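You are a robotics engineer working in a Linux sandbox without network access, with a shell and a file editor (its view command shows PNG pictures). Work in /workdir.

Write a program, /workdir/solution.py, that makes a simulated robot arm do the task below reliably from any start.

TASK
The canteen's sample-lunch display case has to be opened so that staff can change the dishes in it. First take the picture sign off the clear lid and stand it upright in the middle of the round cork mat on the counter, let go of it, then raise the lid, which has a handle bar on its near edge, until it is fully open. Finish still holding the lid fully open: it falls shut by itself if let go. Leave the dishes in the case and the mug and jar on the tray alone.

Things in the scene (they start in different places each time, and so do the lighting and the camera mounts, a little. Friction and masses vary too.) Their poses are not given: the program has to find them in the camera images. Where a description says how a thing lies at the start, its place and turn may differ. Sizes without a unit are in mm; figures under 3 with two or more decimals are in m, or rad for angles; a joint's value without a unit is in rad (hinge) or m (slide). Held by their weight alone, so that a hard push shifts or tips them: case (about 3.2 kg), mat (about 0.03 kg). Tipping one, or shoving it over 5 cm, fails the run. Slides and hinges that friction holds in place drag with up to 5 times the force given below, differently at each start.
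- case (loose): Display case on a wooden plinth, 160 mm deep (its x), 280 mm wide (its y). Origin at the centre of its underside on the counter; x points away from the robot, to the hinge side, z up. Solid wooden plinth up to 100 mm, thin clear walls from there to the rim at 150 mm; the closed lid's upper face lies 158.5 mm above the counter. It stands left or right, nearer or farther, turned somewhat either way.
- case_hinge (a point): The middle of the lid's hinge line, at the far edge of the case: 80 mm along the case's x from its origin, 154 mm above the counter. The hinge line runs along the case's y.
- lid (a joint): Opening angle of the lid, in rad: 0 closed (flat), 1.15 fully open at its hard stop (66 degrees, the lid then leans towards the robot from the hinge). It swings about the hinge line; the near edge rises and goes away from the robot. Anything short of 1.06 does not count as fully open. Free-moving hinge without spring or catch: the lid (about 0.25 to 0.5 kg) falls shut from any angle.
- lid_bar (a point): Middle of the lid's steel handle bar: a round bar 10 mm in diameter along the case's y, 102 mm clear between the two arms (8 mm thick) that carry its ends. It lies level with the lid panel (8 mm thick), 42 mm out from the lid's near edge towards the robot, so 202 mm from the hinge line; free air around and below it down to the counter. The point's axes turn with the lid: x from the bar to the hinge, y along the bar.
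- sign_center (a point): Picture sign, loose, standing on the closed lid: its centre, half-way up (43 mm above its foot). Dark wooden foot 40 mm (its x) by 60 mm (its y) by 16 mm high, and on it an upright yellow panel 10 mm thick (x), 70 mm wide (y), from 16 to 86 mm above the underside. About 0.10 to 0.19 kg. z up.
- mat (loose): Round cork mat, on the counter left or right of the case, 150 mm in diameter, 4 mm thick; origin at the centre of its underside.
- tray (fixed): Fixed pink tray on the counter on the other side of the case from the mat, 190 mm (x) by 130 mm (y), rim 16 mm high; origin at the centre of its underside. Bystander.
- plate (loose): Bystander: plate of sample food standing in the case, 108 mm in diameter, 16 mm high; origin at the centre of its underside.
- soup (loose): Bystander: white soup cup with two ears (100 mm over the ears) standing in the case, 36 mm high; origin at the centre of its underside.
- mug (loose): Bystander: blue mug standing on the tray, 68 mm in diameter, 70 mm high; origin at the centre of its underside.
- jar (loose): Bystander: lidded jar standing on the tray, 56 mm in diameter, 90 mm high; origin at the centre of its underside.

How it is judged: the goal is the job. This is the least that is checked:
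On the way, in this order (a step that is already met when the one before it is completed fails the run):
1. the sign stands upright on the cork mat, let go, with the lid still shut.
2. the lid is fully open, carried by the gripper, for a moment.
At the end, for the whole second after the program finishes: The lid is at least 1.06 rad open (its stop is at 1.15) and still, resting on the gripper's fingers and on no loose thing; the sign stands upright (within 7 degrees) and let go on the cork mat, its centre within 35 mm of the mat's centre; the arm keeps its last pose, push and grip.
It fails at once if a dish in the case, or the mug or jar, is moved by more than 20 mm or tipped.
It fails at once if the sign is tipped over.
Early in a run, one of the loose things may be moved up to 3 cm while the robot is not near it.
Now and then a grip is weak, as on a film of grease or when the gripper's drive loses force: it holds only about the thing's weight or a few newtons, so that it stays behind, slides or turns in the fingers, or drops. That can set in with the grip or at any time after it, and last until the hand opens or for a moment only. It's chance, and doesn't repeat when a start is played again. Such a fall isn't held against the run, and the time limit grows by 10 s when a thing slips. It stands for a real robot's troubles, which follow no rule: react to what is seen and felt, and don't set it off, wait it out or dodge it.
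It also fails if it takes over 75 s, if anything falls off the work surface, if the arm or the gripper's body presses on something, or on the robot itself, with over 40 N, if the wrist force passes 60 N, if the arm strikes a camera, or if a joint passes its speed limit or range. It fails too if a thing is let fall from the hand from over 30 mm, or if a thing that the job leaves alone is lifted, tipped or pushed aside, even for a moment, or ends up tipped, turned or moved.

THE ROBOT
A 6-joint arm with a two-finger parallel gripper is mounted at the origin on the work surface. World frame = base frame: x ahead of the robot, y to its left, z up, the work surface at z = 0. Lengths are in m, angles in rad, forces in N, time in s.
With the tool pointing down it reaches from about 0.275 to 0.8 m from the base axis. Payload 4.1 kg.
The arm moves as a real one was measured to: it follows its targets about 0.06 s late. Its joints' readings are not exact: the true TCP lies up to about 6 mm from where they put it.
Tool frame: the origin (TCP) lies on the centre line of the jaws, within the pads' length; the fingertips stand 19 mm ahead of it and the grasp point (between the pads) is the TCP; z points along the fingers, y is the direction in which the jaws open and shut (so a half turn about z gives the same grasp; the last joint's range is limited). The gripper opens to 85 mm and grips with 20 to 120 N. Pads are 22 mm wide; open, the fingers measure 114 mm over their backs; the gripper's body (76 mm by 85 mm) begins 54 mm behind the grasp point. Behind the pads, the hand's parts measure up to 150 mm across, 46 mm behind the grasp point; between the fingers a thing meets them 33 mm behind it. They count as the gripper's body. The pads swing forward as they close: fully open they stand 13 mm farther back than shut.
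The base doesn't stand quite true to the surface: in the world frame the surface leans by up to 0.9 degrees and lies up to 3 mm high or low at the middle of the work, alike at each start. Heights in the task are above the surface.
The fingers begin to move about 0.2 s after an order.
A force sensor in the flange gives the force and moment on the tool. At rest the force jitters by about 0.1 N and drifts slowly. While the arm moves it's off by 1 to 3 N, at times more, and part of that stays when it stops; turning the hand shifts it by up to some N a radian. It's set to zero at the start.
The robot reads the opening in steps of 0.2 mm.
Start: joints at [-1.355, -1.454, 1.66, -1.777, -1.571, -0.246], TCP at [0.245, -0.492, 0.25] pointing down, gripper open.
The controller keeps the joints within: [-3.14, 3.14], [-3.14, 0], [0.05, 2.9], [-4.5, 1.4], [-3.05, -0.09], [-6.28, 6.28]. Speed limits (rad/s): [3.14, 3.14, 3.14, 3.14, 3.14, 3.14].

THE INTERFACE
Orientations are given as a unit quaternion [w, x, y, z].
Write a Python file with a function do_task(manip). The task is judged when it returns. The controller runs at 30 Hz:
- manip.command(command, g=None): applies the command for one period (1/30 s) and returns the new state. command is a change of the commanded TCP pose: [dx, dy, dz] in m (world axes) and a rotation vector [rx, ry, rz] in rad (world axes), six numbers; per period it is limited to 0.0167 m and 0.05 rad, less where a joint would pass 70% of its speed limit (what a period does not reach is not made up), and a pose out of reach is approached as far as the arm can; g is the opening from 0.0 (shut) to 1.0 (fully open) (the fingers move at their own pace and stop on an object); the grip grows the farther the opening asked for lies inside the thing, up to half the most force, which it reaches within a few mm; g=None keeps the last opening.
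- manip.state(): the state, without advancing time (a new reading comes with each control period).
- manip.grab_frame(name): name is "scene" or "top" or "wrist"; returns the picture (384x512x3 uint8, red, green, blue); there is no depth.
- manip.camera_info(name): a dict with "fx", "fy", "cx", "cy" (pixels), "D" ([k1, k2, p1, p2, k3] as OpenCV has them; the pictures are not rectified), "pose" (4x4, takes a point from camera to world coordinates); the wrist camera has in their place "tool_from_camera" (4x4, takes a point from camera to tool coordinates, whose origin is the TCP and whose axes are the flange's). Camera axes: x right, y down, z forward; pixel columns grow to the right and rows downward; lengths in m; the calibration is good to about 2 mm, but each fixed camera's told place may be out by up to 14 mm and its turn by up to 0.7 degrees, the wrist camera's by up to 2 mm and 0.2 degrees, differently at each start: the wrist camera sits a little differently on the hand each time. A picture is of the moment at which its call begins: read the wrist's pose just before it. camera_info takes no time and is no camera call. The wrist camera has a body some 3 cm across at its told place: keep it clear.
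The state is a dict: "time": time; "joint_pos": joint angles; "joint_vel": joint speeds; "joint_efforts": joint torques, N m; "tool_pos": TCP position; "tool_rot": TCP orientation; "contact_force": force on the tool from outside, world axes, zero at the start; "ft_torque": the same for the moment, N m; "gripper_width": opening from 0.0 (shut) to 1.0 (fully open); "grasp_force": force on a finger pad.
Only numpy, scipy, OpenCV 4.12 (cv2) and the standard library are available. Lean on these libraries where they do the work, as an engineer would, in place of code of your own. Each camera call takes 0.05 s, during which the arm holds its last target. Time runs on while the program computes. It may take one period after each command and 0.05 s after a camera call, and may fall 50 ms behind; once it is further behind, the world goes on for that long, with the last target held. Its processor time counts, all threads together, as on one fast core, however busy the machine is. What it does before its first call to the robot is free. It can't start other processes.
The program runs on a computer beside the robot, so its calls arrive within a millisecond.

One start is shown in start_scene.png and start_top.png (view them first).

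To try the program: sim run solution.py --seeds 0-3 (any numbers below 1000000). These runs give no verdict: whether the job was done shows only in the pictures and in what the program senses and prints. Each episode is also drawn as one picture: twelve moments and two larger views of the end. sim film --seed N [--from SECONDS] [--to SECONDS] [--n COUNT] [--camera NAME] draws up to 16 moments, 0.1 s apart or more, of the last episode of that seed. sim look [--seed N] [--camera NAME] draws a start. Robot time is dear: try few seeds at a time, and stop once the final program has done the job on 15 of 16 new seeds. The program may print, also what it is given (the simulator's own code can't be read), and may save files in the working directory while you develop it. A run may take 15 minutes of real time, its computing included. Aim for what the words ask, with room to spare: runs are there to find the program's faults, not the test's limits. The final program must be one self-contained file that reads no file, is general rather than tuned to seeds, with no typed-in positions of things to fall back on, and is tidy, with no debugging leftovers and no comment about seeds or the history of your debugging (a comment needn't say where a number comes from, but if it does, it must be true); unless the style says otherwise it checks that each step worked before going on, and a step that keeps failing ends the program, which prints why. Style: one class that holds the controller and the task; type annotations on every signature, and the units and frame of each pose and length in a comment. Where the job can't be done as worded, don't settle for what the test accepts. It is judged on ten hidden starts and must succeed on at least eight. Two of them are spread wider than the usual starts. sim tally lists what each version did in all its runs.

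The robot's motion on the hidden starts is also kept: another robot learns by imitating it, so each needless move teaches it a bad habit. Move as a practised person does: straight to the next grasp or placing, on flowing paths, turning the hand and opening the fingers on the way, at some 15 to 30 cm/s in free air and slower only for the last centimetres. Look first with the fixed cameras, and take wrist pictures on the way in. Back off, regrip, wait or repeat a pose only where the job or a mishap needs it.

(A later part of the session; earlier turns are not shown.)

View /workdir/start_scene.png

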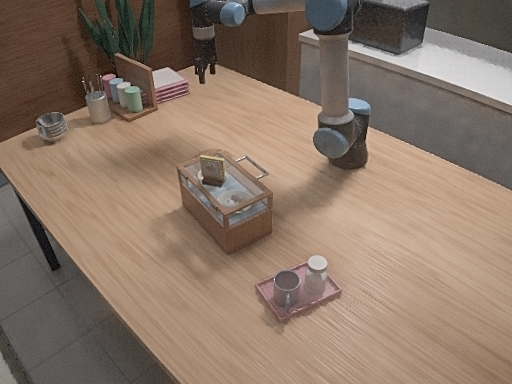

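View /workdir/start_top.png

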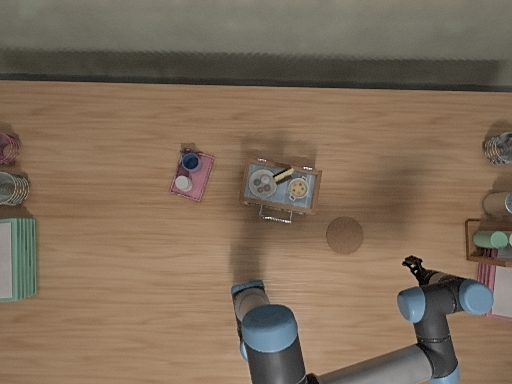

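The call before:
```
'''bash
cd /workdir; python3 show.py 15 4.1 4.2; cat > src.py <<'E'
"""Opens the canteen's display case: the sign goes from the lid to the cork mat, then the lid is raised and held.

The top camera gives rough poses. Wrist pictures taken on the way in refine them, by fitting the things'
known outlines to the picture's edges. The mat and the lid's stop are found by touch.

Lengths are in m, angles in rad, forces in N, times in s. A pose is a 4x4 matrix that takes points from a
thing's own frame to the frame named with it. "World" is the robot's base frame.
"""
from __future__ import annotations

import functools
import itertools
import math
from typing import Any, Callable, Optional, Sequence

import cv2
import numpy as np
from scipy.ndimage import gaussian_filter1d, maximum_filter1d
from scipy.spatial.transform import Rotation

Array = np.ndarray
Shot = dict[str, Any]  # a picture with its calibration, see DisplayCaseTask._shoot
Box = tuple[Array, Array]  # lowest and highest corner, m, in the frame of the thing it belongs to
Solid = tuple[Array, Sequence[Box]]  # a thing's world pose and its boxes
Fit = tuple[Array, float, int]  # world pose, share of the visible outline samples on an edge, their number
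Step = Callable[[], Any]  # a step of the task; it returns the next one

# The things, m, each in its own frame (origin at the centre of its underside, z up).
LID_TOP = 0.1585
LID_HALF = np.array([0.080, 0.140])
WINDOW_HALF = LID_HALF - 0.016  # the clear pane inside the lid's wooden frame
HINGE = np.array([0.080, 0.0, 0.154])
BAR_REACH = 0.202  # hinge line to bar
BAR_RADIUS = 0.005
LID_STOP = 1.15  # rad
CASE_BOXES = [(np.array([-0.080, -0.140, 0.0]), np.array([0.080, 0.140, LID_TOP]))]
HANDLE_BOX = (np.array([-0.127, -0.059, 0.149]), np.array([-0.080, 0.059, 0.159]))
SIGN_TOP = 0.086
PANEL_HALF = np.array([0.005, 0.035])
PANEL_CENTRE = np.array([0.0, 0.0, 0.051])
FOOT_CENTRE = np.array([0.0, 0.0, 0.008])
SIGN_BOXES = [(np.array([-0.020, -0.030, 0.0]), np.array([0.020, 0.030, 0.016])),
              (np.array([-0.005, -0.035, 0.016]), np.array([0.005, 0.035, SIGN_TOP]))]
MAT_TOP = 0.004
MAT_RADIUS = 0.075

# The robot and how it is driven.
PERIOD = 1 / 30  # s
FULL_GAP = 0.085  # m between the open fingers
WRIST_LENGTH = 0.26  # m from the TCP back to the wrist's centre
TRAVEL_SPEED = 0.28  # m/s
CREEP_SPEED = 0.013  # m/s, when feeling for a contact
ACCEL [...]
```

```text
4.15 v=0.004 [593.15  45.56 219.32] [ 0.85 -2.58  0.21] g 9.0 w 9.6 f 27.0
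4.18 v=0.010 [593.09  45.58 219.33] [ 0.31 -2.41 -1.09] g 9.0 w 9.6 f 26.9
seed 16: ran (15.36 s, 0.11 s of it while the program computed)
  peaks (forces smoothed over 0.04 s; joint_speed as a share of its limit): {'wrist_N': 7.67, 'joint_speed': 0.29}
    Done: the sign stands 1 mm from the mat's centre, and the lid is held at its stop, felt at 1.16 rad.
seed 17: ran (15.13 s, 0.12 s of it while the program computed)
  peaks (forces smoothed over 0.04 s; joint_speed as a share of its limit): {'wrist_N': 7.77, 'joint_speed': 0.34}
    Done: the sign stands 2 mm from the mat's centre, and the lid is held at its stop, felt at 1.16 rad.
seed 18: ran (14.85 s, 0.1 s of it while the program computed)
  peaks (forces smoothed over 0.04 s; joint_speed as a share of its limit): {'wrist_N': 7.45, 'joint_speed': 0.49}
    Done: the sign stands 2 mm from the mat's centre, and the lid is held at its stop, felt at 1.15 rad.
seed 19: ran (15.28 s, 0.1 s of it while the program computed)
  peaks (forces smoothed over 0.04 s; joint_speed as a share of its limit): {'wrist_N': 8.36, 'joint_speed': 0.54}
    Done: the sign stands 5 mm from the mat's centre, and the lid is held at its stop, felt at 1.16 rad.
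4 run
16 case .90 .84 .80 .94 .97 .95 | sign .48 .52 .85 .85 | mat .50 .48 .53 .42 | held 63.9/-180.0 63.9/-179.9 64.0/-179.9 64.0/-180.0 63.7/-180.0
     lean 0.611 -1.000 [0.0 -0.4 0.0] stop stop 1.155 end [-1.8 -0.2 -1.6] 8.761 25.608 ['touched'] lidF [7.6 1.9 4.5] close [ 4.4  0.3 -0.3]
17 case .86 .96 .84 .89 .89 .93 | sign .34 .44 .78 .85 | mat .81 .90 .82 .83 | held 61.2/-180.0 62.2/-179.8 65.5/-178.5 66.3/-178.3 69.7/-177.6
     HELD CHANGED [-1.6 0.1 65.3 -178.5 -0.0  HELD CHANGED [-2.5 0.1 69.5 -177.6 -0.0  lean 0.611 -1.000 [0.0 -0.3 0.0] stop stop 1.155 end [-1.5 -0.3 -1.9] 8.923 25.832 ['touched'] lidF [8.4 2.1 5.1] close [ 3.9  0.3 -0. ]
18 case .88 .84 .91 .83 .93 .87 | sign .69 .68 .81 .77 | mat .70 .81 .58 .77 | held 63.8/180.0 63.1/-179.7 69.0/-179.0 63.7/179.8 63.4/179.9
     HELD CHANGED [-1.1 0.1 66.2 -179.0 0.0 - HELD CHANGED [0.4 0.1 60.9 179.8 0.0 -90 lean 0.611 -1.000 [0.0 -1.1 0.0] stop stop 1.153 end [-1.6 -0.3 -1.6] 8.923 26.064 ['touched'] lidF [7.5 3.  4.9] close [-2.8 -0.5  1.6]
19 case .68 .63 .85 .75 .81 .82 | sign .52 .56 .72 .87 | mat .55 .55 .49 .50 | held 63.7/180.0 63.1/179.6 63.2/179.6 63.3/179.6 63.3/179.6
     lean 0.611 -1.000 [0.0 -0.0 0.0] stop stop 1.155 end [-1.9 0.0 -1.5] 8.923 26.714 ['touched'] lidF [8.2 1.9 5.1] close [3.3 0.3 0.1]
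4.33 v=0.105 [591.2   79.35 225.88] [-0.83  0.1  -2.68] g 9.0 w 9.6 f 26.9
4.36 v=0.127 [591.21  79.36 229.  ] [-1.16  0.36 -3.29] g 9.0 w 9.6 f 26.9
```

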